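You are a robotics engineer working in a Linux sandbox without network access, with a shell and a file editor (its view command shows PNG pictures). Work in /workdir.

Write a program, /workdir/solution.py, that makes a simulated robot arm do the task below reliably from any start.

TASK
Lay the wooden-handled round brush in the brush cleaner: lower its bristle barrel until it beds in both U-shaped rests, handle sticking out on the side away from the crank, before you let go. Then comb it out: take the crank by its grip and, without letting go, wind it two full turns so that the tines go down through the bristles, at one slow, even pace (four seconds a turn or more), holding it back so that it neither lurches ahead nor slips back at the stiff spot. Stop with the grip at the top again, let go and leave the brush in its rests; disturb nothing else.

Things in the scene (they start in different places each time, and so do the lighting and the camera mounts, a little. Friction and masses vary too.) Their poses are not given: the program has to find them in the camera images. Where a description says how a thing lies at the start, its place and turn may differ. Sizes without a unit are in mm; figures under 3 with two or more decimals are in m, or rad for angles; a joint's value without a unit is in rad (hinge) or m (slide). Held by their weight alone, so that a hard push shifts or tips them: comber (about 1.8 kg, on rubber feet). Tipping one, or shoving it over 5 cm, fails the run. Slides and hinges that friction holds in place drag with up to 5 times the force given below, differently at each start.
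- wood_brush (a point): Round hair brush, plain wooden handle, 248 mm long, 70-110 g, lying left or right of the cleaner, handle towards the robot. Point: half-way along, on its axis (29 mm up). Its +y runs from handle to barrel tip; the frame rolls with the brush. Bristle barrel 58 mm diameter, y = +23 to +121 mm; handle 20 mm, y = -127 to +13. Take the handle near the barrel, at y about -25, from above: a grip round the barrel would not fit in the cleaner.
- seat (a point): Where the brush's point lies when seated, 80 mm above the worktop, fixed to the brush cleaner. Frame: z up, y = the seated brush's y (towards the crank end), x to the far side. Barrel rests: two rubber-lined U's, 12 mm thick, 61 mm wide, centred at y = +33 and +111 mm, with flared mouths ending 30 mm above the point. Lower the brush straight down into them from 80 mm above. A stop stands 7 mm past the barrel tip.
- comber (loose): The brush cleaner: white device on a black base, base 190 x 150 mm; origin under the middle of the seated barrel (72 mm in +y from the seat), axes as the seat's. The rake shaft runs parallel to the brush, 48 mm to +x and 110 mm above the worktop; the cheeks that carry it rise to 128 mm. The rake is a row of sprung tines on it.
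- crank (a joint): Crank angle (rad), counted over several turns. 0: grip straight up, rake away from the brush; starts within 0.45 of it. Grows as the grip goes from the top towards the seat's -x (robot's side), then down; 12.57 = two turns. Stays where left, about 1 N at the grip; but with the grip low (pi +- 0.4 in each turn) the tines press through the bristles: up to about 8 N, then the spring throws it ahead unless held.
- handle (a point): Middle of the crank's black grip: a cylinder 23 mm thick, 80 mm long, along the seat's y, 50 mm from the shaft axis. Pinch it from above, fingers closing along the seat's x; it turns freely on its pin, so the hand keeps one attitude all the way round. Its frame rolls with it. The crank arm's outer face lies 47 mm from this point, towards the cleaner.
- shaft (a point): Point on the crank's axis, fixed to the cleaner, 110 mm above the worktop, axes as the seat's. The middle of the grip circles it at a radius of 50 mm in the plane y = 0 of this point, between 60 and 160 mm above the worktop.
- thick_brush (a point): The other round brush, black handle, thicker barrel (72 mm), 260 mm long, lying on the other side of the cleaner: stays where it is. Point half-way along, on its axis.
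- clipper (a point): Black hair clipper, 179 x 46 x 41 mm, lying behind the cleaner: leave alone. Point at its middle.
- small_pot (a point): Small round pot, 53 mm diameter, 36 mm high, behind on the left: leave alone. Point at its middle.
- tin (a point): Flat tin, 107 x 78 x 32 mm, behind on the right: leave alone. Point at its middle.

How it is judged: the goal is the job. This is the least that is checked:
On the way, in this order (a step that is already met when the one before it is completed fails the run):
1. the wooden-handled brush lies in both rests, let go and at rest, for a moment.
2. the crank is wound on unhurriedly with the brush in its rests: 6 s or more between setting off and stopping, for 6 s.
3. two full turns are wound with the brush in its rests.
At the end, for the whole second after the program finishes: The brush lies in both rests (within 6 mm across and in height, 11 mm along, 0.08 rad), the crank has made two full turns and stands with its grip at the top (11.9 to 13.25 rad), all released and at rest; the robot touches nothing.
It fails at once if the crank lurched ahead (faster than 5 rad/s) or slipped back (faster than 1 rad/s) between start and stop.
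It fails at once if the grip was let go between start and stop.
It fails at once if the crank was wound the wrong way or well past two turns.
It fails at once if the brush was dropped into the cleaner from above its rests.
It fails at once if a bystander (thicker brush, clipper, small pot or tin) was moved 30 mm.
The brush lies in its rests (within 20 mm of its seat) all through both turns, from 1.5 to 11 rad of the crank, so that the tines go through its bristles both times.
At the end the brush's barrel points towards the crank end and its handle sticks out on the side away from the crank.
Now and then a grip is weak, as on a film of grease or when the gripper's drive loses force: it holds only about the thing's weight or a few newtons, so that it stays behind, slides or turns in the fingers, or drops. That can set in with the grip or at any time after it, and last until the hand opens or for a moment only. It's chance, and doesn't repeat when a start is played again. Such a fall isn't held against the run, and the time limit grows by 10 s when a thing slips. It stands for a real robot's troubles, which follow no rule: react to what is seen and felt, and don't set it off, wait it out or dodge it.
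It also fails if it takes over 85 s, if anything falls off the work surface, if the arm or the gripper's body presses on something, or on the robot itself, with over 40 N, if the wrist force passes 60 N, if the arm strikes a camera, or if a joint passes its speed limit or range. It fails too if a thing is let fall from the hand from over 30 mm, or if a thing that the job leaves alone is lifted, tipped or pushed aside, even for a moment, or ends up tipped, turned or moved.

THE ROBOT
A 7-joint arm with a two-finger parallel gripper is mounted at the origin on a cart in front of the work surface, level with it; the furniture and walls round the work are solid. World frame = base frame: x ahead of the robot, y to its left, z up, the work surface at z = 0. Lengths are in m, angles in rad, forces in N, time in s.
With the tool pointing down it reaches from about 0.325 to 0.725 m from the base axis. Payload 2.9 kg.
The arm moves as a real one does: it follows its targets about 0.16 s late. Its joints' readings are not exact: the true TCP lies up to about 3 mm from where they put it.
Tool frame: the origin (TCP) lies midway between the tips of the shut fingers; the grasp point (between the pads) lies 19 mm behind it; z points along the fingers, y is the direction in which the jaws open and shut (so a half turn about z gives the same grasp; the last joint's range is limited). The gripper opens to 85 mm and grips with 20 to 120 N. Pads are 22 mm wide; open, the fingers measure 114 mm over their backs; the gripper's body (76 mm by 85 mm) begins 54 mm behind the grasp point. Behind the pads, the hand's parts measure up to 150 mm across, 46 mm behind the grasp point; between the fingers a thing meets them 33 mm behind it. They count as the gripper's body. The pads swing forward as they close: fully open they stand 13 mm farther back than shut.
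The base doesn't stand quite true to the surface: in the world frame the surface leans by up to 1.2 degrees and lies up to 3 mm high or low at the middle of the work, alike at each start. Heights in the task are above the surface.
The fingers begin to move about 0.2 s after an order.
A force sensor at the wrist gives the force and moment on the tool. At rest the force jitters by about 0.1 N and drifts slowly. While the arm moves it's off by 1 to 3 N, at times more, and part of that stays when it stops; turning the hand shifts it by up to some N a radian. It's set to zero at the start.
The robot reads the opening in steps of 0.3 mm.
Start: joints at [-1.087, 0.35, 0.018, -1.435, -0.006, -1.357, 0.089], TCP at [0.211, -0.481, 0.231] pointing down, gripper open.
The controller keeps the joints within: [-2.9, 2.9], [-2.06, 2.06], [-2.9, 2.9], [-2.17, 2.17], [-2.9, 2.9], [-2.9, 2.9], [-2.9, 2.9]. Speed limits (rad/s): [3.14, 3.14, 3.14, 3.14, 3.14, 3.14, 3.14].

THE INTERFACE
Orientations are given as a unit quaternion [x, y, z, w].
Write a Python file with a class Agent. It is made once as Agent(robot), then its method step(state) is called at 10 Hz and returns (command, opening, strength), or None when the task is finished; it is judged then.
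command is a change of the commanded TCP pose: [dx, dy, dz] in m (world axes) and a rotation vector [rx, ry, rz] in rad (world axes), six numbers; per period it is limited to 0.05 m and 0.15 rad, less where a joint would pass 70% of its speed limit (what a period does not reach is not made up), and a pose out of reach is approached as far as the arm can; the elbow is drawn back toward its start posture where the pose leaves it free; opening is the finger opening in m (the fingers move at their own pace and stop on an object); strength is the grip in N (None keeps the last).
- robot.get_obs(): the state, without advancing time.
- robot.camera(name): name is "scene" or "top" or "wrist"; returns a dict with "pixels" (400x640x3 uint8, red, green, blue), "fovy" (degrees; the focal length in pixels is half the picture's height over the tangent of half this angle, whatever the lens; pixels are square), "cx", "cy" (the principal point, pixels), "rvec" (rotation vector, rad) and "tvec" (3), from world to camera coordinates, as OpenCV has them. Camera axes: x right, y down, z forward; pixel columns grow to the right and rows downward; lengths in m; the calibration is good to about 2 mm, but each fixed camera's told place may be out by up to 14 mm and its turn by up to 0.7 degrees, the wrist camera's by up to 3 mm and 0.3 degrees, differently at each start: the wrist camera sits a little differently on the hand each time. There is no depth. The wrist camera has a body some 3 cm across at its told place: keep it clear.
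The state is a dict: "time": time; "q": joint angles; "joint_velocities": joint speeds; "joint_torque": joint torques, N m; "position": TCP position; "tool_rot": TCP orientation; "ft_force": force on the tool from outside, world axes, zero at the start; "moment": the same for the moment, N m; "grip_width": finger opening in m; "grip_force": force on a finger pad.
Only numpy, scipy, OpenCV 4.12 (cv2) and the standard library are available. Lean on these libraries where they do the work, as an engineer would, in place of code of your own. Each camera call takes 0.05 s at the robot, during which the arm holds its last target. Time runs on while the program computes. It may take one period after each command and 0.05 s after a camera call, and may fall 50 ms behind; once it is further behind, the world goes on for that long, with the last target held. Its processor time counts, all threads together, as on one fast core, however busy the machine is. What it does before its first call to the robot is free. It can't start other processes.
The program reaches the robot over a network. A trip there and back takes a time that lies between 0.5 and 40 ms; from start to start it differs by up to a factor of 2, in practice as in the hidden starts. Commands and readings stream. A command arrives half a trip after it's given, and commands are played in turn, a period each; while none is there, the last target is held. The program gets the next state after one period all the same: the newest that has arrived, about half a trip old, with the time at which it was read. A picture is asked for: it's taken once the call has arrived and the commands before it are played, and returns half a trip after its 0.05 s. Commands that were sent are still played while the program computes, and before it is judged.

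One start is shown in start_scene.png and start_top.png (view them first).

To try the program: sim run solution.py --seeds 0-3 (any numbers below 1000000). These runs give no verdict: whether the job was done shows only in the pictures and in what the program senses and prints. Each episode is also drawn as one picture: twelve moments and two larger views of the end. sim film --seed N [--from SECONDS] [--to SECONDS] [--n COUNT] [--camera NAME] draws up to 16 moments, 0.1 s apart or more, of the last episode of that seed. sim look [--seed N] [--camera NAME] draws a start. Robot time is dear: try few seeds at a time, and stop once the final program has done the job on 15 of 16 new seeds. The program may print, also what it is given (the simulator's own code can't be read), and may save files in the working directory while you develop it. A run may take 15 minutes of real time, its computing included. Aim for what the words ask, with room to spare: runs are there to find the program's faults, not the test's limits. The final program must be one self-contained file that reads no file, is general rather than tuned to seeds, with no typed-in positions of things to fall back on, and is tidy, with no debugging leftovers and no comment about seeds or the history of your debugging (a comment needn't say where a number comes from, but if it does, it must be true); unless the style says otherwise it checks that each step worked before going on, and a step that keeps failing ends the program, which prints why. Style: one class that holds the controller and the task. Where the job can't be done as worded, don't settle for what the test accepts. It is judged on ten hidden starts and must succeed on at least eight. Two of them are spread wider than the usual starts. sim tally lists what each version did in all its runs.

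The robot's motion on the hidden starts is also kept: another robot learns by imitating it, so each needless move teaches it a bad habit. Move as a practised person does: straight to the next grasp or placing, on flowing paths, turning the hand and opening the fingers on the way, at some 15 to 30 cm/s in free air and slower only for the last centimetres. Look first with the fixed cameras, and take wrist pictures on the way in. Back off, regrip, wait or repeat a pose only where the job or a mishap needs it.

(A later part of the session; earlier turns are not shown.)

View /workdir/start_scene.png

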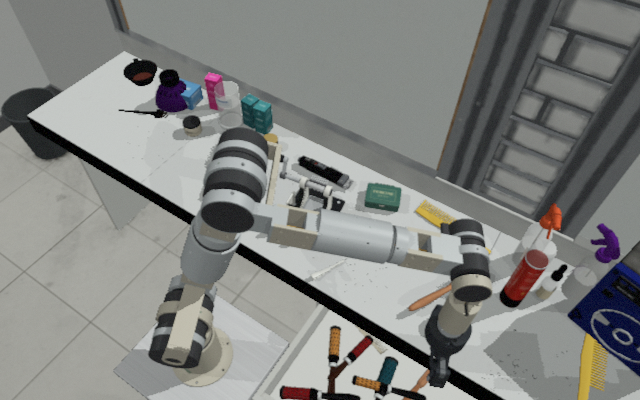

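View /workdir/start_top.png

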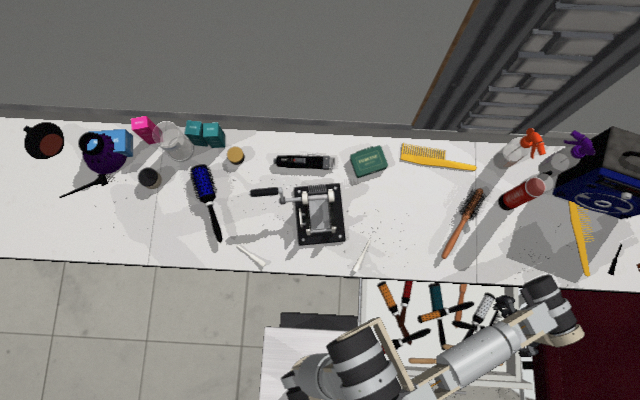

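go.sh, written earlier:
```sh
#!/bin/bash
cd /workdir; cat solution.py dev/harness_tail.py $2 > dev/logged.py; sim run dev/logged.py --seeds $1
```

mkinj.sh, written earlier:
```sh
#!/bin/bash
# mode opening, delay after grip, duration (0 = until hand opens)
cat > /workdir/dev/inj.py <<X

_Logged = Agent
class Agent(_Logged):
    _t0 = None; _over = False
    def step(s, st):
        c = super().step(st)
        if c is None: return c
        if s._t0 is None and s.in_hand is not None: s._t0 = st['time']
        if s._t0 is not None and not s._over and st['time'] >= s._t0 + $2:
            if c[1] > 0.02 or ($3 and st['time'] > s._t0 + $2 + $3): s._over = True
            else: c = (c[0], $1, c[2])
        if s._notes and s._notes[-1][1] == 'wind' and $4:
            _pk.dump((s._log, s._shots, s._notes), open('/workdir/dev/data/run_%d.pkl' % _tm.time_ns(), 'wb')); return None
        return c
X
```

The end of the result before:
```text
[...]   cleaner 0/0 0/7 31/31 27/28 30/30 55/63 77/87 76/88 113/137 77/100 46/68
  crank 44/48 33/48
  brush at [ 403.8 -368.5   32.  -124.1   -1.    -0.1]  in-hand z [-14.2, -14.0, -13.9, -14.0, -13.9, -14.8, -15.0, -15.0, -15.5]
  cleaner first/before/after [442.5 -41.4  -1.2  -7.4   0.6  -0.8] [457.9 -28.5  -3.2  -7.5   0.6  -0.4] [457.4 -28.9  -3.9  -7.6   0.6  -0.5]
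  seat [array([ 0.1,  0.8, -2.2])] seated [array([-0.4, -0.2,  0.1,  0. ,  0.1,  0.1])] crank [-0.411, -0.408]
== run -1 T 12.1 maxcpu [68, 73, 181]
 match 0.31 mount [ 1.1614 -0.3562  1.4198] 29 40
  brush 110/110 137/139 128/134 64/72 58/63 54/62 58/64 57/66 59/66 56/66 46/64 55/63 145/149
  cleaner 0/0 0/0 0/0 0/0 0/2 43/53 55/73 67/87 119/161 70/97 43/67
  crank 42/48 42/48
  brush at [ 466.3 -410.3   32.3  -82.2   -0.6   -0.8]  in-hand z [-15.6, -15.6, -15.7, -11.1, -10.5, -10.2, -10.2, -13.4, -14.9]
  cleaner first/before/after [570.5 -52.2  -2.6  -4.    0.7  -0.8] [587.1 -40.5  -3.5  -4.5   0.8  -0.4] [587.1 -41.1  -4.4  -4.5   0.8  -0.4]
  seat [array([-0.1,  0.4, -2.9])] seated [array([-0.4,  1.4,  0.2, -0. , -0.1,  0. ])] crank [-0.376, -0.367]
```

```bash
cd /workdir && cat -n solution.py | sed -n 1,420p
```

```bash
cd /workdir && cat -n solution.py | sed -n '421,$p'; cat dev/go.sh dev/harness_tail.py dev/mkinj.sh dev/ed.py; cat dev/summ.py dev/show.py
```

```text
     1	"""Lay the wooden brush in the brush cleaner, then wind the cleaner's crank two turns.
     2	
     3	The top camera gives rough poses; edge models fitted to wrist pictures refine them on the way in.
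     4	Frames are 4x4 matrices. A hand pose is [x, y, z, yaw, pitch, roll]; zero angles point it down.
     5	"""
     6	from collections import deque
     7	from itertools import chain, product
     8	from types import SimpleNamespace
     9	
    10	import cv2
    11	import numpy as np
    12	from scipy.optimize import least_squares
    13	from scipy.spatial.transform import Rotation
    14	
    15	PERIOD = 0.1
    16	ARM_LAG = 0.16
    17	SMOOTHING = 4                       # periods over which the path is averaged
    18	FAST, BRISK, NEAR, CREEP = 0.27, 0.21, 0.11, 0.016   # m/s
    19	TOUCH, BUMP, JAMMED = 3.5, 10.0, 35.0 # N
    20	TURN_RATE = 1.1                     # rad/s of the hand
    21	TRIES = 5
    22	
    23	# The worktop in the robot's frame, measured with the wrist camera.
    24	TOP_NORMAL = np.array([0.013, 0.013, 1.0])
    25	TOP_HEIGHT = 0.004                  # above the base's origin
    26	
    27	# Hand
    28	DOWN = np.diag([1.0, -1.0, -1.0])
    29	HAND_ON_AXIS = np.array([[0, 1, 0], [1, 0, 0], [0, 0, -1.0]])     # camera towards the thing's +y
    30	UP = np.array([0, 0, 1.0, 0, 0, 0])
    31	WIDE, READY = 0.085, 0.048          # openings
    32	STRENGTH, LOOSE = 100, 20           # N
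    33	PINCH_DEPTH = 0.014                 # from the TCP back to the axis of what is held
    34	
    35	# Brush, in its own frame. The wood's radius along y is measured in wrist pictures.
    36	BARREL_RADIUS, BARREL_END = 0.029, 0.121
    37	GRASP_Y = -0.025
    38	HANDLE_THICKNESS = 0.019
    39	WOOD_Y, WOOD_R = np.transpose([
    40	    (-127.5, 0), (-126, 3.5), (-124, 5.3), (-120, 7.4), (-116, 8.2), (-96, 10.0), (-84, 10.9),
    41	    (-51, 10.0), (-21, 8.4), (-6, 7.5), (3, 7.3), (12, 8.0), (14, 9.1), (19, 10.3), (24, 11.3),
    42	    (124, 11.3), (131, 0)]) / 1000
    43	
    44	# Cleaner, in the comber's frame
    45	SEAT = np.array([0.0, -0.072, 0.080])
    46	SHAFT = np.array([0.048, 0.155, 0.110])
    47	BASE_CENTRE = np.array([0.0155, 0.0])
    48	BASE_HALF = np.array([0.095, 0.075])
    49	CRANK_RADIUS = 0.050
    50	GRIP_RADIUS = 0.0112
    51	ROUGH = np.array([0.006, 0.006, 0.003, 0.003, 0.003, 0.03])
    52	DRIFT = np.array([0.0015, 0.0015, 0.0015, 0.001, 0.001, 0.005])  # of the arm's readings between pictures
    53	SHORT_OF_STOP = 0.002
    54	WIND_RATE = 2 * np.pi / 5.5         # rad/s
    55	BEAR_DOWN, LEAN_ON = 15.0, 4.0      # N
    56	STIFFNESS = 3500.0                  # N/m of arm, pads and cleaner together
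    57	YIELD = 0.00006                     # m per N and period
    58	
    59	
    60	class Mishap(Exception):
    61	    """A step that went wrong and may be tried again."""
    62	
    63	
    64	def frame(position=(0, 0, 0), rotation=np.eye(3)):
    65	    out = np.eye(4)
    66	    out[:3, :3], out[:3, 3] = rotation, position
    67	    return out
    68	
    69	
    70	def apply(pose, points):
    71	    return np.asarray(points) @ pose[:3, :3].T + pose[:3, 3]
    72	
    73	
    74	def nudged(pose, change):
    75	    """The frame shifted by change[:3] and turned by change[3:], both in its own axes."""
    76	    return pose @ frame(change[:3], cv2.Rodrigues(np.array(change[3:], float))[0])
    77	
    78	
    79	def grid(step, *spans):
    80	    """Shifts along x, y and z, up to these spans either way."""
    81	    return np.mgrid[[slice(-span, span + step / 2, step) for span in spans]].reshape(3, -1).T
    82	
    83	
    84	def unit(vectors):
    85	    return vectors / np.linalg.norm(vectors, axis=-1, keepdims=True)
    86	
    87	
    88	class Agent:
    89	    def __init__(self, robot):
    90	        self.robot = robot
    91	        self.task = self.run()
    92	        self.state = None
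    93	        self.opening = WIDE
    94	        self.mount_error = np.zeros(3)  # of the wrist camera, in its own axes
    95	        self.brush = None               # frames in the world
    96	        self.cleaner = None
    97	        self.cleaner_spread = ROUGH
    98	        self.in_hand = None             # the brush's frame in the tool's, while it is held
    99	        self.spot = None                # where the brush lay at first
   100	        self.lean = 0.0
   101	        self.well_held = False
   102	        self.brush_lost = False
   103	        self.crank = 0.0
   104	        self.strength = STRENGTH
   105	
   106	    def step(self, state):
   107	        self.state = state
   108	        try:
   109	            return next(self.task, None)
   110	        except RuntimeError as reason:
   111	            print(f"Giving up at {state['time']:.1f} s: {reason}")
   112	            return None
   113	
   114	    # ------------------------------------------------------------------ the task
   115	
   116	    def run(self):
   117	        self.start_control()
   118	        self.survey()
   119	        for _ in range(TRIES):
   120	            try:
   121	                yield from self.lay_brush()
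   122	                break
   123	            except Mishap as mishap:
   124	                print(f"{self.state['time']:.1f} s: {mishap}")
   125	                self.lead = np.mean(self.recent, axis=0)
   126	                if self.in_hand is None:
   127	                    self.brush_lost = True
   128	        else:
   129	            raise RuntimeError("the brush could not be laid in its rests")
   130	        yield from self.take_crank()
   131	        yield from self.wind()
   132	        yield from self.leave()
   133	
   134	    def lay_brush(self):
   135	        """Get the brush into its rests from wherever it is now."""
   136	        if self.in_hand is not None and not self.well_held:
   137	            yield from self.set_down()
   138	        if self.brush_lost:
   139	            yield from self.find_again()
   140	            if self.in_rests():
   141	                return
   142	        if self.in_hand is None:
   143	            yield from self.pick_brush()
   144	        yield from self.carry_brush()
   145	        yield from self.seat_brush()
   146	        yield from self.confirm_seated()
   147	
   148	    def survey(self):
   149	        top = self.picture("top")
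   150	        self.cleaner = self.find_cleaner(top)
   151	        self.brush = self.find_brush(top)
   152	        if self.brush is None:
   153	            raise RuntimeError("the wooden brush is not to be seen")
   154	        self.calibrate_mount(self.picture("wrist"))
   155	
   156	    def lean_from_crank(self):
   157	        """The least slant about the brush's axis along which hand and brush pass clear of the crank."""
   158	        crank = apply(np.linalg.inv(self.brush) @ self.cleaner,
   159	                      SHAFT + list(product((-0.03, 0, 0.03), np.linspace(-0.05, 0.045, 6), (0.035,))))
   160	        x, y, z = crank.T
   161	        room = np.select([abs(y - GRASP_Y) < 0.055, abs(y) < 0.14], [0.08, 0.042], -np.inf)
   162	        side = -np.sign(x.mean())
   163	        for lean in np.linspace(0, 0.6, 13):
   164	            if np.all(z * np.sin(lean) - side * x * np.cos(lean) > room):
   165	                break
   166	        return side * lean
   167	
   168	    def way_up(self):
   169	        """The way off the lying brush, scaled to a rise of 1."""
   170	        return np.r_[np.tan(self.lean) * self.brush[:3, 0], 0, 0, 0] + UP
   171	
   172	    def over_brush(self, height=0.0):
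   173	        rolled = nudged(self.brush, [0, 0, 0, 0, 0.7 * self.lean, 0])
   174	        return self.hand_pose(rolled @ frame([0, GRASP_Y, -PINCH_DEPTH], HAND_ON_AXIS)) + height * self.way_up()
   175	
   176	    def pick_brush(self):
   177	        rough = self.brush[:3, 3].copy()
   178	        self.lean = self.lean_from_crank()
   179	        self.note("lean", self.lean)
   180	        nearby = np.linalg.norm((self.over_brush() - self.lead)[:2]) < 0.1
   181	        yield from self.move(lambda: self.over_brush(0.12 if nearby else 0.19), FAST)
   182	        self.opening = READY
   183	        seen = False
   184	        for height, speed in ((0.11, BRISK), (0.03, BRISK), (0.0, NEAR)):
   185	            seen |= self.see_brush(self.wrist_picture())
   186	            if not seen and height < 0.1:
   187	                raise Mishap("the brush is not where it was seen")
   188	            yield from self.guarded(self.move(lambda: self.over_brush(height), speed))
   189	        yield from self.guarded(self.settle(self.over_brush, 0.006))
   190	        if self.spot is None:
   191	            self.spot = self.brush @ frame([0.11 * np.tan(self.lean), 0, 0])
   192	            self.cleaner[:2, 3] += (self.brush[:3, 3] - rough)[:2]      # the top camera's error
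   193	        self.well_held = (yield from self.pinch(HANDLE_THICKNESS)) and self.learn_hold(self.wrist_picture())
   194	        if not self.well_held:
   195	            yield from self.release()
   196	            raise Mishap("the fingers did not get hold of the brush")
   197	
   198	    def over_seat(self, height=0.0):
   199	        brush = self.cleaner @ frame(SEAT + [0, -SHORT_OF_STOP, height])
   200	        return self.hand_pose(brush @ np.linalg.inv(self.in_hand))
   201	
   202	    def carrying(self, motion, look=None):
   203	        """Run a motion, feeling that the brush is still there, and calling look now and then."""
   204	        for count, order in enumerate(motion, 1):
   205	            yield order
   206	            if self.state["grip_width"] < HANDLE_THICKNESS / 2:
   207	                self.in_hand = None
   208	                raise Mishap("the brush slipped out of the fingers")
   209	            if look and (count % 5 == 0 or self.state["grip_force"] < self.strength / 2):
   210	                look(self.wrist_picture())
   211	
   212	    def hold(self):
   213	        """How the brush sits in the fingers: its droop, their y on it, its axis's depth in them."""
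   214	        axis, origin = self.in_hand[:3, 1], self.in_hand[:3, 3]
   215	        y = (np.array([0, 0, -PINCH_DEPTH]) - origin) @ axis
   216	        return np.arctan2(axis[2], axis[0]), y, -(origin + y * axis)[2]
   217	
   218	    def check_hold(self, view):
   219	        seen = self.see_held(view)
   220	        droop, y, depth = self.hold()
   221	        self.well_held = seen and abs(droop) < 0.2 and -0.045 < y < -0.012 and depth > 0.005
   222	        if not self.well_held:
   223	            raise Mishap("the brush shifted in the fingers")
   224	        return self.see_cleaner(view)
   225	
   226	    def carry_brush(self):
   227	        from_crank_side = apply(np.linalg.inv(self.cleaner), self.lead[:3])[1] > SEAT[1] + 0.03
   228	        height = 0.155 if from_crank_side else 0.115
   229	        lifted = self.lead + self.way_up() * max(self.over_seat(height - 0.015)[2] - self.lead[2], 0)
   230	        yield from self.carrying(self.move(lambda: lifted, FAST), self.check_hold)
   231	        yield from self.carrying(self.move(lambda: self.over_seat(height), FAST), self.check_hold)
   232	
   233	    def seat_brush(self):
   234	        seen = False
   235	        for height, speed in ((0.085, NEAR), (0.055, NEAR), (0.025, NEAR)):
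   236	            yield from self.carrying(self.move(lambda: self.over_seat(height), speed))
   237	            seen |= self.check_hold(self.wrist_picture())
   238	            if not seen and height < 0.08:
   239	                raise Mishap("the rests are not to be seen")
   240	        self.strength = LOOSE           # lets the barrel bed in both rests
   241	        yield from self.lower(chain(self.move(lambda: self.over_seat(0.005), NEAR / 2),
   242	                                    self.move(lambda: self.over_seat(-0.012), CREEP)), TOUCH)
   243	        self.note("seat", (self.state["position"] - self.over_seat()[:3]) * 1000)
   244	        if self.state["position"][2] - self.over_seat()[2] > 0.006:
   245	            self.strength, self.well_held = STRENGTH, False
   246	            raise Mishap("the brush stopped short of its rests")
   247	        yield from self.release()
   248	
   249	    def lower(self, motion, force):
   250	        """Run a motion with the brush until it bears on something with that force."""
   251	        free = self.state["ft_force"][2]
   252	        for order in self.carrying(motion):
   253	            yield order
   254	            if self.state["ft_force"][2] - free > force:
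   255	                break
   256	        self.halt()
   257	
   258	    def over_grip(self, angle, height=0.0, radius=CRANK_RADIUS):
   259	        grip = SHAFT + radius * np.array([-np.sin(angle), 0, np.cos(angle)])
   260	        return self.hand_pose(self.cleaner @ frame(grip + [0, 0.002, height - PINCH_DEPTH], HAND_ON_AXIS))
   261	
   262	    def confirm_seated(self):
   263	        """Rise and set off for the crank, looking at the brush on the way."""
   264	        lifted = self.lead.copy()
   265	        lifted[2] = self.over_grip(0, 0.055)[2]
   266	        yield from self.move(lambda: lifted, FAST)
   267	        yield from self.move(lambda: (lifted + self.over_grip(0, 0.085)) / 2, FAST)
   268	        view = self.wrist_picture()
   269	        self.brush = self.cleaner @ frame(SEAT)
   270	        self.see_cleaner(view)
   271	        if not (self.see_brush(view) and self.in_rests()):
   272	            raise Mishap("the brush does not lie in its rests")
   273	
   274	    def in_rests(self):
   275	        offset = np.linalg.inv(self.cleaner @ frame(SEAT)) @ self.brush
   276	        self.note("seated", offset)
   277	        return np.all(abs(offset[:3, 3]) < [0.005, 0.010, 0.007]) and offset[1, 1] > np.cos(0.07)
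   278	
   279	    def set_down(self):
   280	        """Lay a brush that has shifted in the fingers back where it came from, and let go."""
   281	        def pose(droop=None, height=0.0):
   282	            """Upright hand, with the barrel's end on the worktop and the brush at that droop."""
   283	            now, y, depth = self.hold()
   284	            end = np.array([0, BARREL_END, -BARREL_RADIUS])
   285	            tipped = Rotation.from_rotvec([-max(now, 0) if droop is None else -droop, 0, 0])
   286	            pads = end + tipped.apply([0, y, 0] - end)
   287	            return self.hand_pose(self.spot @ frame(pads + [0, 0, height - depth], HAND_ON_AXIS))
   288	
   289	        if np.linalg.norm((pose() - self.lead)[:2]) > 0.08:
   290	            lifted = self.lead.copy()
   291	            lifted[2] = max(lifted[2], pose(height=0.19)[2])
   292	            yield from self.carrying(self.move(lambda: lifted, FAST), self.see_held)
   293	            yield from self.carrying(self.move(lambda: pose(height=0.19), FAST), self.see_held)
   294	        yield from self.carrying(self.move(lambda: pose(height=0.02), BRISK), self.see_held)
   295	        self.see_held(self.wrist_picture())
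   296	        self.strength = LOOSE           # lets the brush swing level as the hand comes down
   297	        arc = [self.move(lambda droop=droop: pose(droop), NEAR)
   298	               for droop in np.linspace(max(self.hold()[0], 0), 0, 4)]
   299	        yield from self.lower(chain(*arc, self.settle(lambda: pose(0), 0.003)), BUMP)
   300	        yield from self.release()
   301	        self.brush = self.spot
   302	
   303	    def find_again(self):
   304	        """Find a brush that fell or lies askew, on the worktop or on the cleaner."""
   305	        self.opening = READY
   306	        low = self.lead[2] < 0.1
   307	        raised = self.lead + (self.way_up() if low else UP) * max(0.24 - self.lead[2], 0)
   308	        raised[4:] = 0
   309	        yield from self.move(lambda: raised, BRISK)
   310	        yield from self.settle(lambda: raised, 0.003)
   311	        found = self.find_brush(self.picture("top"))
   312	        if found is None:
   313	            found = self.find_brush(self.wrist_picture())
   314	        if found is None:
   315	            aside = self.home + UP * (raised[2] - self.home[2])     # out of the top camera's way
   316	            yield from self.move(lambda: aside, FAST)
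   317	            yield from self.settle(lambda: aside, 0.03)
   318	            found = self.find_brush(self.picture("top"))
   319	        if found is None:
   320	            raise Mishap("the brush is not to be seen")
   321	        vantage = self.hand_pose(found @ frame([0, 0.02, 0.22], HAND_ON_AXIS))
   322	        self.opening = WIDE
   323	        yield from self.move(lambda: vantage, FAST)
   324	        yield from self.settle(lambda: vantage, 0.01)
   325	        view = self.wrist_picture()
   326	        self.brush = found
   327	        if not self.see_brush(view, anyhow=True):
   328	            raise Mishap("the brush's pose is not clear")
   329	        self.see_cleaner(view)
   330	        self.brush_lost = False
   331	
   332	    def take_crank(self):
   333	        yield from self.move(lambda: self.over_grip(0, 0.085), FAST)
   334	        for _ in range(TRIES):
   335	            seen = False
   336	            for height in (0.065, 0.04):
   337	                yield from self.move(lambda: self.over_grip(self.crank, height), NEAR)
   338	                view = self.wrist_picture()
   339	                self.see_cleaner(view)
   340	                seen |= self.see_crank(view)
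   341	            if seen:
   342	                yield from self.move(lambda: self.over_grip(self.crank), NEAR)
   343	                yield from self.settle(lambda: self.over_grip(self.crank), 0.004)
   344	                self.free_force = self.state["ft_force"]
   345	                if (yield from self.pinch(2 * GRIP_RADIUS, gently=True)):
   346	                    return
   347	                yield from self.release()
   348	            yield from self.move(lambda: self.over_grip(self.crank, 0.085), NEAR)
   349	        raise RuntimeError("the crank's grip could not be taken")
   350	
   351	    def wind(self):
   352	        """Go round twice at an even pace, yielding along the radius and the shaft.
   353	
   354	        The hand leans on the grip where that does not turn the crank: lightly at the top, and
   355	        firmly at the bottom, so that the cleaner's feet hold while the tines are in the bristles.
   356	        """
   357	        def outward_push(angle):
   358	            return BEAR_DOWN * max(-np.cos(angle + 0.1), 0) ** 3 - LEAN_ON * max(np.cos(angle), 0) ** 2
   359	
   360	        axes = self.cleaner[:3, :3]
   361	        steps = round((4 * np.pi - self.crank) / (WIND_RATE * PERIOD))
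   362	        angles = np.linspace(self.crank, 4 * np.pi, steps + 1)
   363	        shift, stretch = np.zeros(3), 0.0       # of the circle's centre and of its radius
   364	        for index in range(1, steps + SMOOTHING + 1):
   365	            force = self.state["ft_force"] - self.free_force
   366	            if self.state["grip_width"] < GRIP_RADIUS:
   367	                raise RuntimeError("the crank's grip slipped out of the fingers")
   368	            if np.linalg.norm(force) > JAMMED:
   369	                raise RuntimeError("the crank is jammed")
   370	            ahead, now = angles[np.clip([index, index - SMOOTHING], 0, steps)]
   371	            outward = axes @ [-np.sin(now), 0, np.cos(now)]
   372	            excess = np.clip(force @ outward + outward_push(now), -6, 6)
   373	            gain = YIELD * min(index * PERIOD, 1)       # the joints stick as they set off
   374	            stretch = np.clip(stretch + gain * excess, -0.003, 0.003)
   375	            shift += gain * (0.5 * excess * outward + (force @ axes[:, 1]) * axes[:, 1])
   376	            give = np.r_[shift + stretch * outward, 0, 0, 0]
   377	            self.lead = self.over_grip(ahead, radius=CRANK_RADIUS + max(outward_push(ahead), 0) / STIFFNESS)
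   378	            self.note("wind", now, force @ outward, force @ np.cross(outward, axes[:, 1]), force @ axes, self.state["moment"] @ axes, give[:3] @ axes * 1000)
   379	            yield self.command(give)
   380	        self.lead = self.lead + give
   381	        self.recent.extend([self.lead] * SMOOTHING)
   382	
   383	    def leave(self):
   384	        yield from self.release(WIDE)
   385	        yield from self.move(lambda: self.over_grip(0, 0.075), BRISK)
   386	        yield from self.settle(lambda: self.over_grip(0, 0.075), 0.015)
   387	        view = self.wrist_picture()
   388	        if not (self.see_cleaner(view) and self.see_crank(view) and abs(self.crank) < 0.5):
   389	            raise RuntimeError("the crank's grip is not seen at the top")
   390	        print(f"Done: the grip stands {self.crank:+.2f} rad from the top")
   391	
   392	    # ------------------------------------------------------------------ the controller
   393	
   394	    def tool(self):
   395	        return frame(self.state["position"], Rotation.from_quat(self.state["tool_rot"]).as_matrix())
   396	
   397	    @staticmethod
   398	    def hand_pose(tool):
   399	        """Pose vector of a tool frame, its yaw within half a turn of the arm's heading."""
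   400	        angles = Rotation.from_matrix(tool[:3, :3] @ DOWN).as_euler("ZYX")
   401	        heading = np.arctan2(tool[1, 3], tool[0, 3])
   402	        angles[0] = heading + (angles[0] - heading + np.pi) % (2 * np.pi) - np.pi
   403	        return np.r_[tool[:3, 3], angles]
   404	
   405	    def start_control(self):
   406	        self.lead = self.hand_pose(self.tool())     # runs ahead along straight lines
   407	        self.recent = deque([self.lead] * SMOOTHING, SMOOTHING)     # their mean rounds the corners
   408	        self.trim = np.zeros(6)                     # makes up for the arm's steady error
   409	        self.trims = 0
   410	        self.sent = self.home = self.lead
   411	        self.history = deque(maxlen=8)              # (time, path pose due then)
   412	
   413	    def command(self, give=None):
   414	        """Advance the path by one period and give the order that follows it.
   415	
   416	        give is an offset to the path for when the hand is in contact.
   417	        """
   418	        now, before = self.state["time"], np.mean(self.recent, axis=0)
   419	        if self.history:
   420	            self.history.append((max(now - PERIOD, self.history[-1][0]), self.history[-1][1]))
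```

```text
   421	        self.history.append((now, before))
   422	        self.recent.append(self.lead)
   423	        if give is None:
   424	            times, poses = zip(*self.history)
   425	            due = np.array([np.interp(now - ARM_LAG, times, part) for part in np.transpose(poses)])
   426	            self.trims += 1
   427	            self.trim += max(1 / (self.trims + 4), 0.03) * np.clip(due - self.hand_pose(self.tool()), -0.008, 0.008)
   428	        target = np.mean(self.recent, axis=0) + self.trim + (0 if give is None else give)
   429	        turn = Rotation.from_euler("ZYX", target[3:]) * Rotation.from_euler("ZYX", self.sent[3:]).inv()
   430	        change, self.sent = np.r_[target[:3] - self.sent[:3], turn.as_rotvec()], target
   431	        return change, self.opening, self.strength
   432	
   433	    def move(self, goal, speed):
   434	        """Lead the path to goal(), which may shift on the way. The next move flows on from it."""
   435	        while True:
   436	            gap = goal() - self.lead
   437	            periods = max(np.linalg.norm(gap[:3]) / speed, np.linalg.norm(gap[3:]) / TURN_RATE) / PERIOD
   438	            periods = max(round(periods), 1)
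   439	            self.lead = self.lead + gap / periods
   440	            yield self.command()
   441	            if periods == 1:
   442	                return
   443	
   444	    def settle(self, goal, within):
   445	        """Wait, though not for long, until the hand is that near to goal()."""
   446	        for _ in range(SMOOTHING + 6):
   447	            self.lead = goal()
   448	            if np.linalg.norm(self.lead[:3] - self.state["position"]) < within:
   449	                return
   450	            yield self.command()
   451	
   452	    def halt(self):
   453	        """Stop at the height where the hand is now."""
   454	        self.lead = np.mean(self.recent, axis=0)
   455	        self.lead[2] = self.state["position"][2]
   456	        self.recent.extend([self.lead] * SMOOTHING)
   457	
   458	    def guarded(self, motion):
   459	        """Run a motion in what should be free air."""
   460	        free = self.state["ft_force"]
   461	        for order in motion:
   462	            yield order
   463	            if np.linalg.norm(self.state["ft_force"] - free) > BUMP:
   464	                self.halt()
   465	                raise Mishap("the hand ran into something")
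   466	
   467	    def pinch(self, thickness, gently=False):
   468	        """Close the fingers; whether they hold something of that thickness firmly."""
   469	        self.strength = STRENGTH
   470	        for _ in range(2):
   471	            for self.opening in thickness + np.array([0.009, 0.006, 0.003, 0.0]) if gently else ():
   472	                yield self.command(0)
   473	            self.opening, widths = 0.0, []
   474	            while len(widths) < 5 or widths[-3] - widths[-1] > 0.001:
   475	                yield self.command(0)
   476	                widths.append(self.state["grip_width"])
   477	                if self.state["grip_force"] > STRENGTH / 2:
   478	                    return abs(widths[-1] - thickness) < 0.005
   479	            yield from self.release()
   480	        return False
   481	
   482	    def release(self, opening=READY):
   483	        self.opening, self.in_hand = opening, None
   484	        for _ in range(15):
   485	            yield self.command(0)
   486	            if self.state["grip_width"] > 0.028:
   487	                return
   488	        raise RuntimeError("the fingers do not open")
   489	
   490	    # ------------------------------------------------------------------ pictures
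   491	
   492	    def picture(self, name):
   493	        shot = self.robot.camera(name)
   494	        to_camera = frame(shot["tvec"], Rotation.from_rotvec(shot["rvec"]).as_matrix())
   495	        if name == "wrist":
   496	            to_camera[:3, 3] += self.mount_error
   497	        rgb = shot["pixels"].astype(np.float32)
   498	        grey = cv2.cvtColor(rgb, cv2.COLOR_RGB2GRAY)
   499	        return SimpleNamespace(
   500	            rgb=rgb, grey=grey, warmth=(rgb[..., 0] - rgb[..., 2]) / (grey + 15),
   501	            to_camera=to_camera, eye=np.linalg.inv(to_camera)[:3, 3],
   502	            focal=len(rgb) / 2 / np.tan(np.radians(shot["fovy"]) / 2),
   503	            centre=np.array([shot["cx"], shot["cy"]]), clear=np.ones(rgb.shape[:2], np.float32))
   504	
   505	    @staticmethod
   506	    def project(view, points):
   507	        seen = apply(view.to_camera, points)
   508	        return view.centre + view.focal * seen[..., :2] / np.maximum(seen[..., 2:], 0.01)
   509	
   510	    @staticmethod
   511	    def sample(image, pixels):
   512	        return cv2.remap(image, np.atleast_3d(pixels).astype(np.float32), None, cv2.INTER_LINEAR)
   513	
   514	    @staticmethod
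   515	    def on_worktop(x, y, yaw, height=0.0):
   516	        """Frame parallel to the worktop at that height above it."""
   517	        up = unit(TOP_NORMAL)
   518	        side = unit(np.cross(up, [np.cos(yaw), np.sin(yaw), 0]))
   519	        z = TOP_HEIGHT + height - TOP_NORMAL[0] * x - TOP_NORMAL[1] * y
   520	        return frame([x, y, z], np.c_[np.cross(side, up), side, up])
   521	
   522	    def plan_view(self, view, height, cell):
   523	        """The picture laid flat over the work area (rows along x), and its cells' world points.
   524	
   525	        Colours are relative to the worktop's.
   526	        """
   527	        x, y = np.meshgrid(np.arange(0.2, 0.86, cell), np.arange(-0.75, 0.75, cell), indexing="ij")
   528	        points = np.dstack([x, y, TOP_HEIGHT + height - TOP_NORMAL[0] * x - TOP_NORMAL[1] * y])
   529	        plan = self.sample(view.rgb, self.project(view, points))
   530	        shown = plan[::4, ::4][plan[::4, ::4, 1] > 0]
   531	        return plan / np.percentile(shown, 75, axis=0).astype(np.float32), points
   532	
   533	    def find_cleaner(self, view):
   534	        """Look for the base: a dark frame, light inside and around."""
   535	        cell = 0.005
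   536	        plan, points = self.plan_view(view, 0.012, cell)
   537	        light = np.minimum(plan.max(axis=2), 0.75)
   538	        dx, dy = np.mgrid[-28:29, -28:29] * cell
   539	        yaws, scores = np.radians(np.arange(-48, 49, 6)), []
   540	        for yaw in yaws:
   541	            x = np.cos(yaw) * dx + np.sin(yaw) * dy - BASE_CENTRE[0]
   542	            y = np.cos(yaw) * dy - np.sin(yaw) * dx
   543	            beyond = np.maximum(abs(x) - BASE_HALF[0], abs(y) - BASE_HALF[1])
   544	            rim, around = (beyond < 0) & (beyond > -0.02), (beyond > 0) & (beyond < 0.02)
   545	            inside = (abs(x) < 0.045) & (abs(y) < 0.04)
   546	            kernel = 0.7 * around / around.sum() + 0.3 * inside / inside.sum() - rim / rim.sum()
   547	            scores.append(cv2.filter2D(light, -1, kernel))
   548	        scores = np.dstack(scores)
   549	        for _ in range(TRIES):
   550	            row, column, turn = np.unravel_index(scores.argmax(), scores.shape)
   551	            place = points[row, column]
   552	            fit = self.fit(view, view.grey, self.base_edges, self.on_worktop(*place[:2], yaws[turn]),
   553	                           [0.01, 0.01, 1e-4, 1e-4, 1e-4, 0.1], (3, 2))
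   554	            self.note("cleaner match", scores.max(), fit.agree / fit.shown, _)
   555	            if fit.agree > 0.5 * fit.shown:
   556	                return fit.pose
   557	            scores[np.linalg.norm(points - place, axis=2) < 0.04] = 0
   558	        raise RuntimeError("the cleaner is not to be seen")
   559	
   560	    def find_brush(self, view):
   561	        """Look for a long streak of wood colour with dark bristles beside one end."""
   562	        cell = 0.003
   563	        plan, points = self.plan_view(view, BARREL_RADIUS, cell)
   564	        r, g, b = cv2.split(plan)
   565	        wood = (r - b > 0.25 * g + 0.03) & (g - b > 0.15 * (r - b)) & (g - b < 0.6 * (r - b))
   566	        lines = cv2.HoughLinesP(wood.astype(np.uint8), 1, np.radians(1), 40,
   567	                                minLineLength=0.15 / cell, maxLineGap=0.04 / cell)
   568	        wood, dark = wood.astype(np.float32), np.clip(2 - 3 * g, 0, 1)
   569	        zones = [       # image, places across and along the brush, weight
   570	            (wood, [-0.004, 0, 0.004], np.linspace(-0.125, 0.128, 50), 0.6),
   571	            (dark, [-0.019, 0.019], np.linspace(0.03, 0.112, 16), 0.4),
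   572	            (dark, [-0.019, 0.019], np.linspace(-0.03, 0.02, 10), -0.15),
   573	            (wood, [-0.022, 0.022], np.linspace(-0.125, 0.128, 25), -0.3)]
   574	        best, found = 0.55, None
   575	        for line in np.reshape([] if lines is None else lines, (-1, 2, 2)):
   576	            for ends in (line, line[::-1]):
   577	                along = unit(ends[1] - ends[0])
   578	                middles = ends.mean(axis=0) + np.outer(np.arange(-20, 21), along)
   579	                score = 0
   580	                for image, xs, ys, weight in zones:
   581	                    spots = np.array(list(product(xs, ys))) / cell @ [[along[1], -along[0]], along]
   582	                    score = score + weight * self.sample(image, middles[:, None] + spots).mean(axis=1)
   583	                if score.max() > best:
   584	                    best = score.max()
   585	                    y, x = points[0, 0, 1::-1] + cell * middles[score.argmax()]
   586	                    found = self.on_worktop(x, y, np.arctan2(-along[1], along[0]), BARREL_RADIUS)
   587	        self.note("brush match", best)
   588	        if found is None:
   589	            return None
   590	        return self.fit(view, view.warmth, self.brush_edges, found, [0.01, 0.005, 1e-4, 1e-4, 1e-4, 0.1], (4, 2)).pose
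   591	
   592	    # ------------------------------------------------------------------ edge models
   593	    # Each gives, for an eye at that place in the thing's frame, points on visible edges, their
   594	    # normals, and the sign of the picture's step along the normal (0 for either).
   595	
   596	    @staticmethod
   597	    def edges(*parts):
   598	        points = np.vstack([part[0] for part in parts])
   599	        normals = np.vstack([np.broadcast_to(part[1], part[0].shape) for part in parts])
   600	        return points, normals, np.concatenate([np.full(len(part[0]), part[2]) for part in parts])
   601	
   602	    @staticmethod
   603	    def outline(eye, x, z, ys, radii, sign):
   604	        """Both flanks of a round body whose axis runs along y through (x, z)."""
   605	        radii = np.broadcast_to(radii, ys.shape)[:, None]
   606	        to_eye = np.array([eye[0] - x, 0, eye[2] - z])
   607	        facing = np.clip(radii / np.linalg.norm(to_eye), 0, 1)
   608	        axis = np.c_[np.full(len(ys), x), ys, np.full(len(ys), z)]
   609	        normals = [facing * unit(to_eye) + np.sqrt(1 - facing ** 2) * np.cross(unit(to_eye), [0, side, 0])
   610	                   for side in (1, -1)]
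   611	        return [(axis + radii * normal, normal, sign) for normal in normals]
   612	
   613	    def base_edges(self, eye):
   614	        parts = []
   615	        for normal in np.array([[1, 0], [-1, 0], [0, 1], [0, -1]]):
   616	            run = np.outer(np.linspace(-0.9, 0.9, 26), abs(normal[::-1]))
   617	            side = BASE_CENTRE + (normal + run) * BASE_HALF
   618	            z = 0.0074 if (eye[:2] - side[0]) @ normal > 0 else 0.0113
   619	            parts.append((np.c_[side, np.full(len(side), z)], np.r_[normal, 0], 1))
   620	        return self.edges(*parts)
   621	
   622	    def cleaner_edges(self, eye):
   623	        turn = np.arange(8) * np.pi / 4
   624	        ring = np.c_[np.cos(turn), np.sin(turn), np.zeros(8)]
   625	        screws = [([BASE_CENTRE[0] + x, y, 0.0167] + 0.0049 * ring, ring, -1)
   626	                  for x in (-0.0783, 0.0783) for y in (-0.0581, 0.0581)]
   627	        low = self.edges(self.base_edges(eye), *screws)
   628	        seen = np.ones(len(low[0]), bool)
   629	        for cheek in (-0.039, 0.039):
   630	            sight = eye - low[0]
   631	            share = (cheek - low[0][:, 1]) / sight[:, 1]
   632	            x, _, z = (low[0] + share[:, None] * sight).T
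   633	            seen &= ~((share > 0) & (x > -0.052) & (x < 0.072) & (z < 0.13))
   634	        x, _, z = SHAFT
   635	        parts = [tuple(part[seen] for part in low)]
   636	        parts += self.outline(eye, x, z, np.linspace(0.055, 0.092, 8), 0.006, 0)
   637	        parts += self.outline(eye, x, z, np.linspace(-0.025, 0.025, 8), 0.0072, 0)
   638	        arc = np.linspace(-0.8, 0.8, 6)
   639	        for cheek in (-0.039, 0.039):
   640	            parts += self.outline(eye, x, z, cheek + np.linspace(-0.004, 0.004, 3), 0.0169, 0)
   641	            for side in (-1, 1):
   642	                y = cheek + side * 0.0075
   643	                if side * (eye[1] - y) < 0:
   644	                    rim = np.c_[x + 0.0169 * np.sin(arc), np.full(6, y), z + 0.0169 * np.cos(arc)]
   645	                    parts.append((rim, [0, side, 0], 0))
   646	        return self.edges(*parts)
   647	
   648	    def brush_edges(self, eye):
   649	        ys = np.r_[-124:-115:2, -112:5:4, 7:25:1.5, 28:123:3] / 1000
   650	        radii = np.interp(ys, WOOD_Y, WOOD_R)
   651	        slope = np.interp(ys, WOOD_Y, np.gradient(WOOD_R, WOOD_Y))
   652	        flanks = [(points, unit(normals - np.outer(slope, [0, 1, 0])), sign)
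   653	                  for points, normals, sign in self.outline(eye, 0, 0, ys, radii, -1)]
   654	        ends = [(np.array([[x, y, 0] for x in np.linspace(-0.002, 0.002, 7)]), [0, np.sign(y), 0], -1)
   655	                for y in WOOD_Y[[0, -1]]]
   656	        return self.edges(*flanks, *ends)
   657	
   658	    def held_edges(self, eye):
   659	        points, normals, signs = self.brush_edges(eye)
   660	        kept = np.isfinite(self.unevenness)
   661	        return (points + self.unevenness[:, None] * normals)[kept], normals[kept], signs[kept]
   662	
   663	    def grip_edges(self, eye):
   664	        return self.edges(*self.outline(eye, 0, 0, np.linspace(-0.032, 0.028, 24), GRIP_RADIUS, 1))
   665	
   666	    def finger_edges(self, _):
   667	        parts = []
   668	        for side in (-1, 1):
   669	            inner = side * self.state["grip_width"] / 2
   670	            parts.append((np.array([[x, inner, -0.0133] for x in np.linspace(-0.007, 0.006, 12)]),
   671	                          [0, -side, 0], 1))
   672	            parts.append((np.array([[0.0074, inner + side * y, -0.0133]
   673	                                    for y in np.linspace(0.001, 0.006, 8)]), [1, 0, 0], 1))
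   674	        return self.edges(*parts)
   675	
   676	    # ------------------------------------------------------------------ fitting
   677	
   678	    def edge_strength(self, view, image, model, pose, reach):
   679	        """The model's points, and the picture's steps across them up to reach pixels off."""
< truncated lines 260-306 >
...ss = edge.points[good], edge.across[good]
   727	            wanted = (edge.pixels[good] * across).sum(axis=1) + edge.offset[good]
   728	
   729	            def misses(values):
   730	                pixels = self.project(view, apply(nudged(guess, values * spread), points))
   731	                return (pixels * across).sum(axis=1) - wanted
   732	
   733	            for _ in range(2):
   734	                trust = 1 / np.hypot(1, misses(change) / (0.3 * reach * noise)) / noise
   735	                solution = least_squares(lambda values: np.r_[trust * misses(values), values], change,
   736	                                         method="lm", ftol=1e-3, xtol=1e-3)
   737	                change = solution.x
   738	        return SimpleNamespace(
   739	            pose=nudged(guess, change * spread), agree=(abs(misses(change)) < np.sqrt(noise)).sum(), shown=edge.shown.sum(),
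   740	            spread=spread * np.sqrt(np.diag(np.linalg.inv(solution.jac.T @ solution.jac))))
   741	
   742	    def hide(self, view, pose, corners):
   743	        """Leave out of the picture what a convex body with these corners may cover."""
   744	        hull = cv2.convexHull(self.project(view, apply(pose, corners)).astype(np.int32))
   745	        cv2.fillConvexPoly(view.clear, hull, 0)
   746	
   747	    def calibrate_mount(self, view):
   748	        """Find from the open fingertips how far the wrist camera sits from its told place."""
   749	        told = self.tool()
   750	        guess = told @ frame(self.search(view, view.grey, self.finger_edges, told, grid(0.0007, 0.005, 0.005, 0.0042)))
   751	        fit = self.fit(view, view.grey, self.finger_edges, guess, [0.002] * 3 + [1e-5] * 3, (4, 2, 2))
   752	        if fit.agree > fit.shown / 2:
   753	            self.mount_error = view.to_camera[:3, :3] @ (fit.pose - told)[:3, 3]
   754	        self.camera_on_hand = frame(self.mount_error) @ view.to_camera @ told
   755	        self.note("mount", self.mount_error * 1000, fit.agree, fit.shown)
   756	
   757	    def wrist_picture(self):
   758	        view = self.picture("wrist")
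   759	        view.tool = np.linalg.inv(view.to_camera) @ self.camera_on_hand
   760	        return view
   761	
   762	    def fit_brush(self, view, model, guesses, shifts, spread, noise=2.0):
   763	        """The best fit of the brush from any of these guesses; None if even that is poor."""
   764	        fits = []
   765	        for guess in guesses:
   766	            if shifts is not None:
   767	                guess = guess @ frame(self.search(view, view.warmth, model, guess, shifts))
   768	            fit = self.fit(view, view.warmth, model, guess, spread, (10, 4, 2), noise)
   769	            self.note("brush", fit.pose, fit.agree, fit.shown, np.linalg.inv(view.tool) @ fit.pose, view=view, model=model)
   770	            if fit.agree > max(25, 0.55 * fit.shown):
   771	                fits.append(fit)
   772	        return max(fits, key=lambda fit: fit.agree, default=None)
   773	
   774	    def see_brush(self, view, anyhow=False):
   775	        """Refine the brush's place, keeping its height and tilt unless it may lie anyhow."""
   776	        view.clear[:] = 1
   777	        self.hide_fingers(view)
   778	        fit = self.fit_brush(view, self.brush_edges, [self.brush], grid(0.002, 0.05, 0.04, 0),
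   779	                             [0.01, 0.01, 0.0005, 0.003, 1e-5, 0.1])
   780	        if anyhow and (fit is None or fit.agree < 0.9 * fit.shown):
   781	            guesses = [nudged(self.brush, [0, 0, rise, tilt, 0, 0])
   782	                       for rise in (0.02, 0.05, 0.08) for tilt in (0, -0.35, 0.35)]
   783	            for shifts in (grid(0.002, 0.05, 0.04, 0), None, None):
   784	                free = self.fit_brush(view, self.brush_edges, guesses, shifts, [0.01, 0.01, 0.03, 0.3, 1e-5, 0.1])
   785	                guesses = [free.pose] if free else []
   786	            if free and (fit is None or free.agree > 1.1 * fit.agree):
   787	                fit = free
   788	        if fit is not None:
   789	            along = fit.pose[:3, 1]
   790	            across = unit(np.cross(along, TOP_NORMAL))
   791	            self.brush = frame(fit.pose[:3, 3], np.c_[across, along, np.cross(across, along)])
   792	        return fit is not None
   793	
   794	    def hide_fingers(self, view):
   795	        half = self.state["grip_width"] / 2 - 0.002
   796	        finger = ((half, -0.005), (half + 0.012, -0.005), (half, -0.07), (0.08, -0.07))
   797	        for side in (-1, 1):
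   798	            self.hide(view, view.tool, [(x, side * y, z) for x in (-0.012, 0.012) for y, z in finger])
   799	
   800	    def hide_pads(self, view):
   801	        self.hide(view, view.tool, list(product((-0.011, 0.011), (-0.015, 0.015), (-PINCH_DEPTH, -0.025))))
   802	
   803	    def learn_hold(self, view):
   804	        """Note where the brush sits in the fingers that have just shut, and its outline there.
   805	
   806	        The wood is not quite round, which would otherwise pass for a droop.
   807	        """
   808	        self.hide_pads(view)
   809	        rolled = nudged(self.brush, [0, 0, 0, 0, 0.7 * self.lean, 0])
   810	        fit = self.fit_brush(view, self.brush_edges, [rolled], grid(0.001, 0.012, 0.008, 0),
   811	                             [0.005, 0.005, 0.0005, 0.002, 1e-5, 0.05])
   812	        if fit is None:
   813	            return False
   814	        pose = fit.pose
   815	        edge = self.edge_offsets(view, view.warmth, self.brush_edges, pose, 7)
   816	        depth = apply(view.to_camera @ pose, edge.points)[:, 2]
   817	        hidden = edge.shown & ~(edge.good & (abs(edge.offset) < 2))     # by bristles or a finger
   818	        self.unevenness = np.where(hidden, np.nan, edge.shown * edge.offset * depth / view.focal)
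   819	        self.in_hand = self.as_gripped = np.linalg.inv(view.tool) @ pose
   820	        return True
   821	
   822	    def see_held(self, view):
   823	        """Refine the pose of the brush in the hand; if it has gone from there, try it drooping."""
   824	        self.hide_pads(view)
   825	        spread = [0.003, 0.01, 0.005, 0.1, 1e-5, 0.03]
   826	        fit = self.fit_brush(view, self.held_edges, [view.tool @ self.in_hand], None, spread, noise=1.5)
   827	        if fit is None:
   828	            pads = view.tool @ frame([0, 0, -PINCH_DEPTH], HAND_ON_AXIS)
   829	            guesses = [nudged(pads, [0, 0, 0, -droop, 0, 0]) @ frame([0, 0.05, 0])
   830	                       for droop in (0.2, 0.5, 0.8, 1.1)]
   831	            fit = self.fit_brush(view, self.held_edges, guesses, grid(0.002, 0, 0.04, 0), spread)
   832	        if fit is None:
   833	            return False
   834	        self.in_hand = np.linalg.inv(view.tool) @ fit.pose
   835	        moved = np.linalg.inv(self.as_gripped) @ self.in_hand
   836	        if np.linalg.norm(moved[:3, 3]) < 0.002 and moved[1, 1] > np.cos(0.07):     # the fit's scatter
   837	            self.in_hand = self.as_gripped
   838	        return True
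   839	
   840	    def see_cleaner(self, view):
   841	        self.hide_fingers(view)
   842	        brush = self.brush if self.in_hand is None else view.tool @ self.in_hand
   843	        for radius, ends in ((0.012, (-0.127, 0.03)), (0.026, (0.027, 0.12))):
   844	            self.hide(view, brush, list(product((-radius, radius), ends, (-0.008, 0.008))))
   845	        span = np.clip(2.5 * self.cleaner_spread[:2], 0.004, 0.016)
   846	        guess = self.cleaner @ frame(self.search(view, view.grey, self.cleaner_edges, self.cleaner, grid(0.001, *span, 0)))
   847	        fit = self.fit(view, view.grey, self.cleaner_edges, guess, self.cleaner_spread, (5, 3, 2))
   848	        self.note("cleaner", fit.pose, fit.agree, fit.shown, fit.spread * 1000, view=view, model=self.cleaner_edges)
   849	        if fit.agree <= max(25, 0.55 * fit.shown):
   850	            if fit.shown > 40:
   851	                self.cleaner_spread = ROUGH
   852	            return False
   853	        self.cleaner, self.cleaner_spread = fit.pose, np.hypot(fit.spread, DRIFT)
   854	        return True
   855	
   856	    def see_crank(self, view):
   857	        view.clear[:] = 1
   858	        angles = np.linspace(-0.6, 0.6, 61)
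   859	        shifts = CRANK_RADIUS * np.c_[-np.sin(angles), 0 * angles, np.cos(angles) - 1]
   860	        top = self.cleaner @ frame(SHAFT + [0, 0, CRANK_RADIUS])
   861	        guess = top @ frame(self.search(view, view.grey, self.grip_edges, top, shifts))
   862	        fit = self.fit(view, view.grey, self.grip_edges, guess, [0.005, 1e-5, 0.001, 1e-5, 1e-5, 0.005], (5, 2))
   863	        pose, agree, shown = fit.pose, fit.agree, fit.shown
   864	        x = apply(np.linalg.inv(top), pose[:3, 3])[0]
   865	        self.note("crank", pose, agree, shown, np.arcsin(-x / CRANK_RADIUS), view=view, model=self.grip_edges)
   866	        if agree > 18:
   867	            self.crank = np.arcsin(-x / CRANK_RADIUS)
   868	        return agree > 18
   869	
   870	    def note(self, *a, **k):
   871	        pass
#!/bin/bash
cd /workdir; cat solution.py dev/harness_tail.py $2 > dev/logged.py; sim run dev/logged.py --seeds $1

import pickle as _pk, time as _tm
np.set_printoptions(precision=4, suppress=True, linewidth=200)
class _Robot:
    def __init__(s, r, a): s.r, s.a = r, a
    def get_obs(s): return s.r.get_obs()
    def camera(s, n):
        d = s.r.camera(n); s.a._shots.append((s.a.state['time'], n, d, s.a.state)); return d
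_Base = Agent
class Agent(_Base):
    def __init__(s, robot):
        s._log, s._shots, s._notes = [], [], []
        super().__init__(_Robot(robot, s))
    def note(s, tag, *a, view=None, model=None):
        px = None
        if view is not None:
            P = model(apply(np.linalg.inv(a[0]), view.eye))[0]; px = s.project(view, apply(a[0], P))
        s._notes.append((s.state['time'], tag, a, len(s._shots) - 1, px))
    def step(s, st):
        t = _tm.process_time()
        try: c = super().step(st)
        except Exception:
            import traceback; traceback.print_exc(); c = None
        s._log.append(dict(st=st, lead=s.lead.copy(), sent=s.sent.copy(), trim=s.trim.copy(), op=s.opening, cpu=_tm.process_time() - t))
        if c is None:
            _pk.dump((s._log, s._shots, s._notes), open('/workdir/dev/data/run_%d.pkl' % _tm.time_ns(), 'wb'))
        return c
#!/bin/bash
# mode opening, delay after grip, duration (0 = until hand opens)
cat > /workdir/dev/inj.py <<X

_Logged = Agent
class Agent(_Logged):
    _t0 = None; _over = False
    def step(s, st):
        c = super().step(st)
        if c is None: return c
        if s._t0 is None and s.in_hand is not None: s._t0 = st['time']
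        if s._t0 is not None and not s._over and st['time'] >= s._t0 + $2:
            if c[1] > 0.02 or ($3 and st['time'] > s._t0 + $2 + $3): s._over = True
            else: c = (c[0], $1, c[2])
        if s._notes and s._notes[-1][1] == 'wind' and $4:
            _pk.dump((s._log, s._shots, s._notes), open('/workdir/dev/data/run_%d.pkl' % _tm.time_ns(), 'wb')); return None
        return c
X
s=open('/workdir/solution.py').read()
def rep(a,b):
    global s
    assert s.count(a)>=1,a
    s=s.replace(a,b)
def between(a,b,new):
    global s
    i=s.index(a); j=s.index(b,i); s=s[:i]+new+s[j:]
def save(): open('/workdir/solution.py','w').write(s)
from common import *
import sys
fs=sorted(glob.glob('data/run_*'))
for k in range(-int(sys.argv[1]),0):
    log,shots,notes=pickle.load(open(fs[k],'rb'))
    print('== run',k,'T %.1f'%log[-1]['st']['time'],'maxcpu',sorted(round(l['cpu']*1000) for l in log)[-3:])
    g=lambda tag:[n for n in notes if n[1]==tag]
    e=lambda v:np.r_[v[:3,3]*1000,Rot.from_matrix(v[:3,:3]).as_euler('ZYX',degrees=True)].round(1)
    print(' match %.2f'%g('cleaner match')[0][2][0],'mount',*g('mount')[0][2])
    for tag in ('brush','cleaner','crank'): print(' ',tag,' '.join('%d/%d'%n[2][1:3] for n in g(tag)))
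    if len(g('brush'))>2: print('  brush at',e(g('brush')[2][2][0]),' in-hand z',[float(e(n[2][3])[2]) for n in g('brush')[3:-1]][:12])
    if g('cleaner'): print('  cleaner first/before/after',e(g('cleaner')[0][2][0]),e(g('cleaner')[-2][2][0]),e(g('cleaner')[-1][2][0]))
    print('  seat',[n[2][0].round(1) for n in g('seat')],'seated',[e(n[2][0]) for n in g('seated')],'crank',[round(float(n[2][3]),3) for n in g('crank')])
    w=g('wind')
    if w:
        th,rad,tan=np.array([n[2][:3] for n in w]).T; M=np.array([n[2][4] for n in w]); gv=np.array([n[2][5] for n in w]); F=np.array([n[2][3] for n in w])
        pk=[int(np.argmin(np.where(abs(th-c)<.6,tan,0))) for c in (np.pi,3*np.pi)]
        print('  drag %.1f'%np.median(tan),'peaks',[(round(float(th[i]),2),round(float(tan[i]),1),round(float(F[i,2]),1)) for i in pk],'tanmax %.1f rad %.1f..%.1f Fz %.1f..%.1f Mz %.2f'%(tan.max(),rad.min(),rad.max(),F[:,2].min(),F[:,2].max(),abs(M[:,2]).max()),'give',abs(gv).max(0).round(1))
    weak=[round(l['st']['time'],1) for a,l in zip(log,log[1:]) if l['op']==0 and l['st']['grip_force']<60 and l['st']['grip_width']<.024]
    print('  weak',weak)
from common import *
import sys
fs=sorted(glob.glob('data/run_*')); f=fs[int(sys.argv[1])]; log,shots,notes=pickle.load(open(f,'rb'))
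fmt=lambda v:(np.r_[v[:3,3]*1000,Rot.from_matrix(v[:3,:3]).as_euler('ZYX',degrees=True)].round(1) if getattr(v,'shape',0)==(4,4) else v)
if 'n' in sys.argv[2]:
    for t,tag,a,i,px in notes:
        if tag not in('brush blob','wind'): print(round(t,2),tag,*map(fmt,a))
if 'l' in sys.argv[2]:
    t0,t1=(map(float,sys.argv[3:5]) if len(sys.argv)>3 else (0,999))
    for l in log:
        s=l['st']
        if t0<=s['time']<=t1: print('%.2f'%s['time'],(l['lead'][:3]*1000).round(0),(s['position']*1000).round(1),(l['trim'][:3]*1000).round(1),s['ft_force'].round(1),s['moment'].round(2),'w%.1f f%.0f cpu%.0f'%(s['grip_width']*1000,s['grip_force'],l['cpu']*1000))
if 'p' in sys.argv[2]:
    ims=[]
    for i,(t,n,d,st) in enumerate(shots):
        im=d['pixels'][:,:,::-1].copy()
        for _,tag,a,j,px in notes:
            if j==i and px is not None:
                for p in px: cv2.circle(im,tuple(np.clip(np.round(p),-999,999).astype(int).tolist()),1,(0,255,0) if 'clea' in tag else (255,255,0),-1)
        cv2.putText(im,'%.1f'%t,(5,20),0,.7,(0,0,255),2); ims.append(im)
    if len(sys.argv)>3 and 'l' not in sys.argv[2]: ims=ims[int(sys.argv[3]):int(sys.argv[4])]
    while len(ims)%3: ims.append(0*ims[0])
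    cv2.imwrite('/tmp/z.png',np.vstack([np.hstack(ims[i:i+3]) for i in range(0,len(ims),3)]))
if 'w' in sys.argv[2]:
    L={l['st']['time']:l for l in log}
    for t,tag,a,i,px in [n for n in notes if n[1]=='wind'][::int(sys.argv[3]) if len(sys.argv)==4 else 1]:
        s=L[t]['st']; print('%.2f th%.2f rad%5.1f tan%5.1f'%(t,a[0],a[1],a[2]),*[x.round(1) for x in a[3:]],(s['position']*1000).round(1),'w%.1f f%.0f'%(s['grip_width']*1000,s['grip_force']))
```

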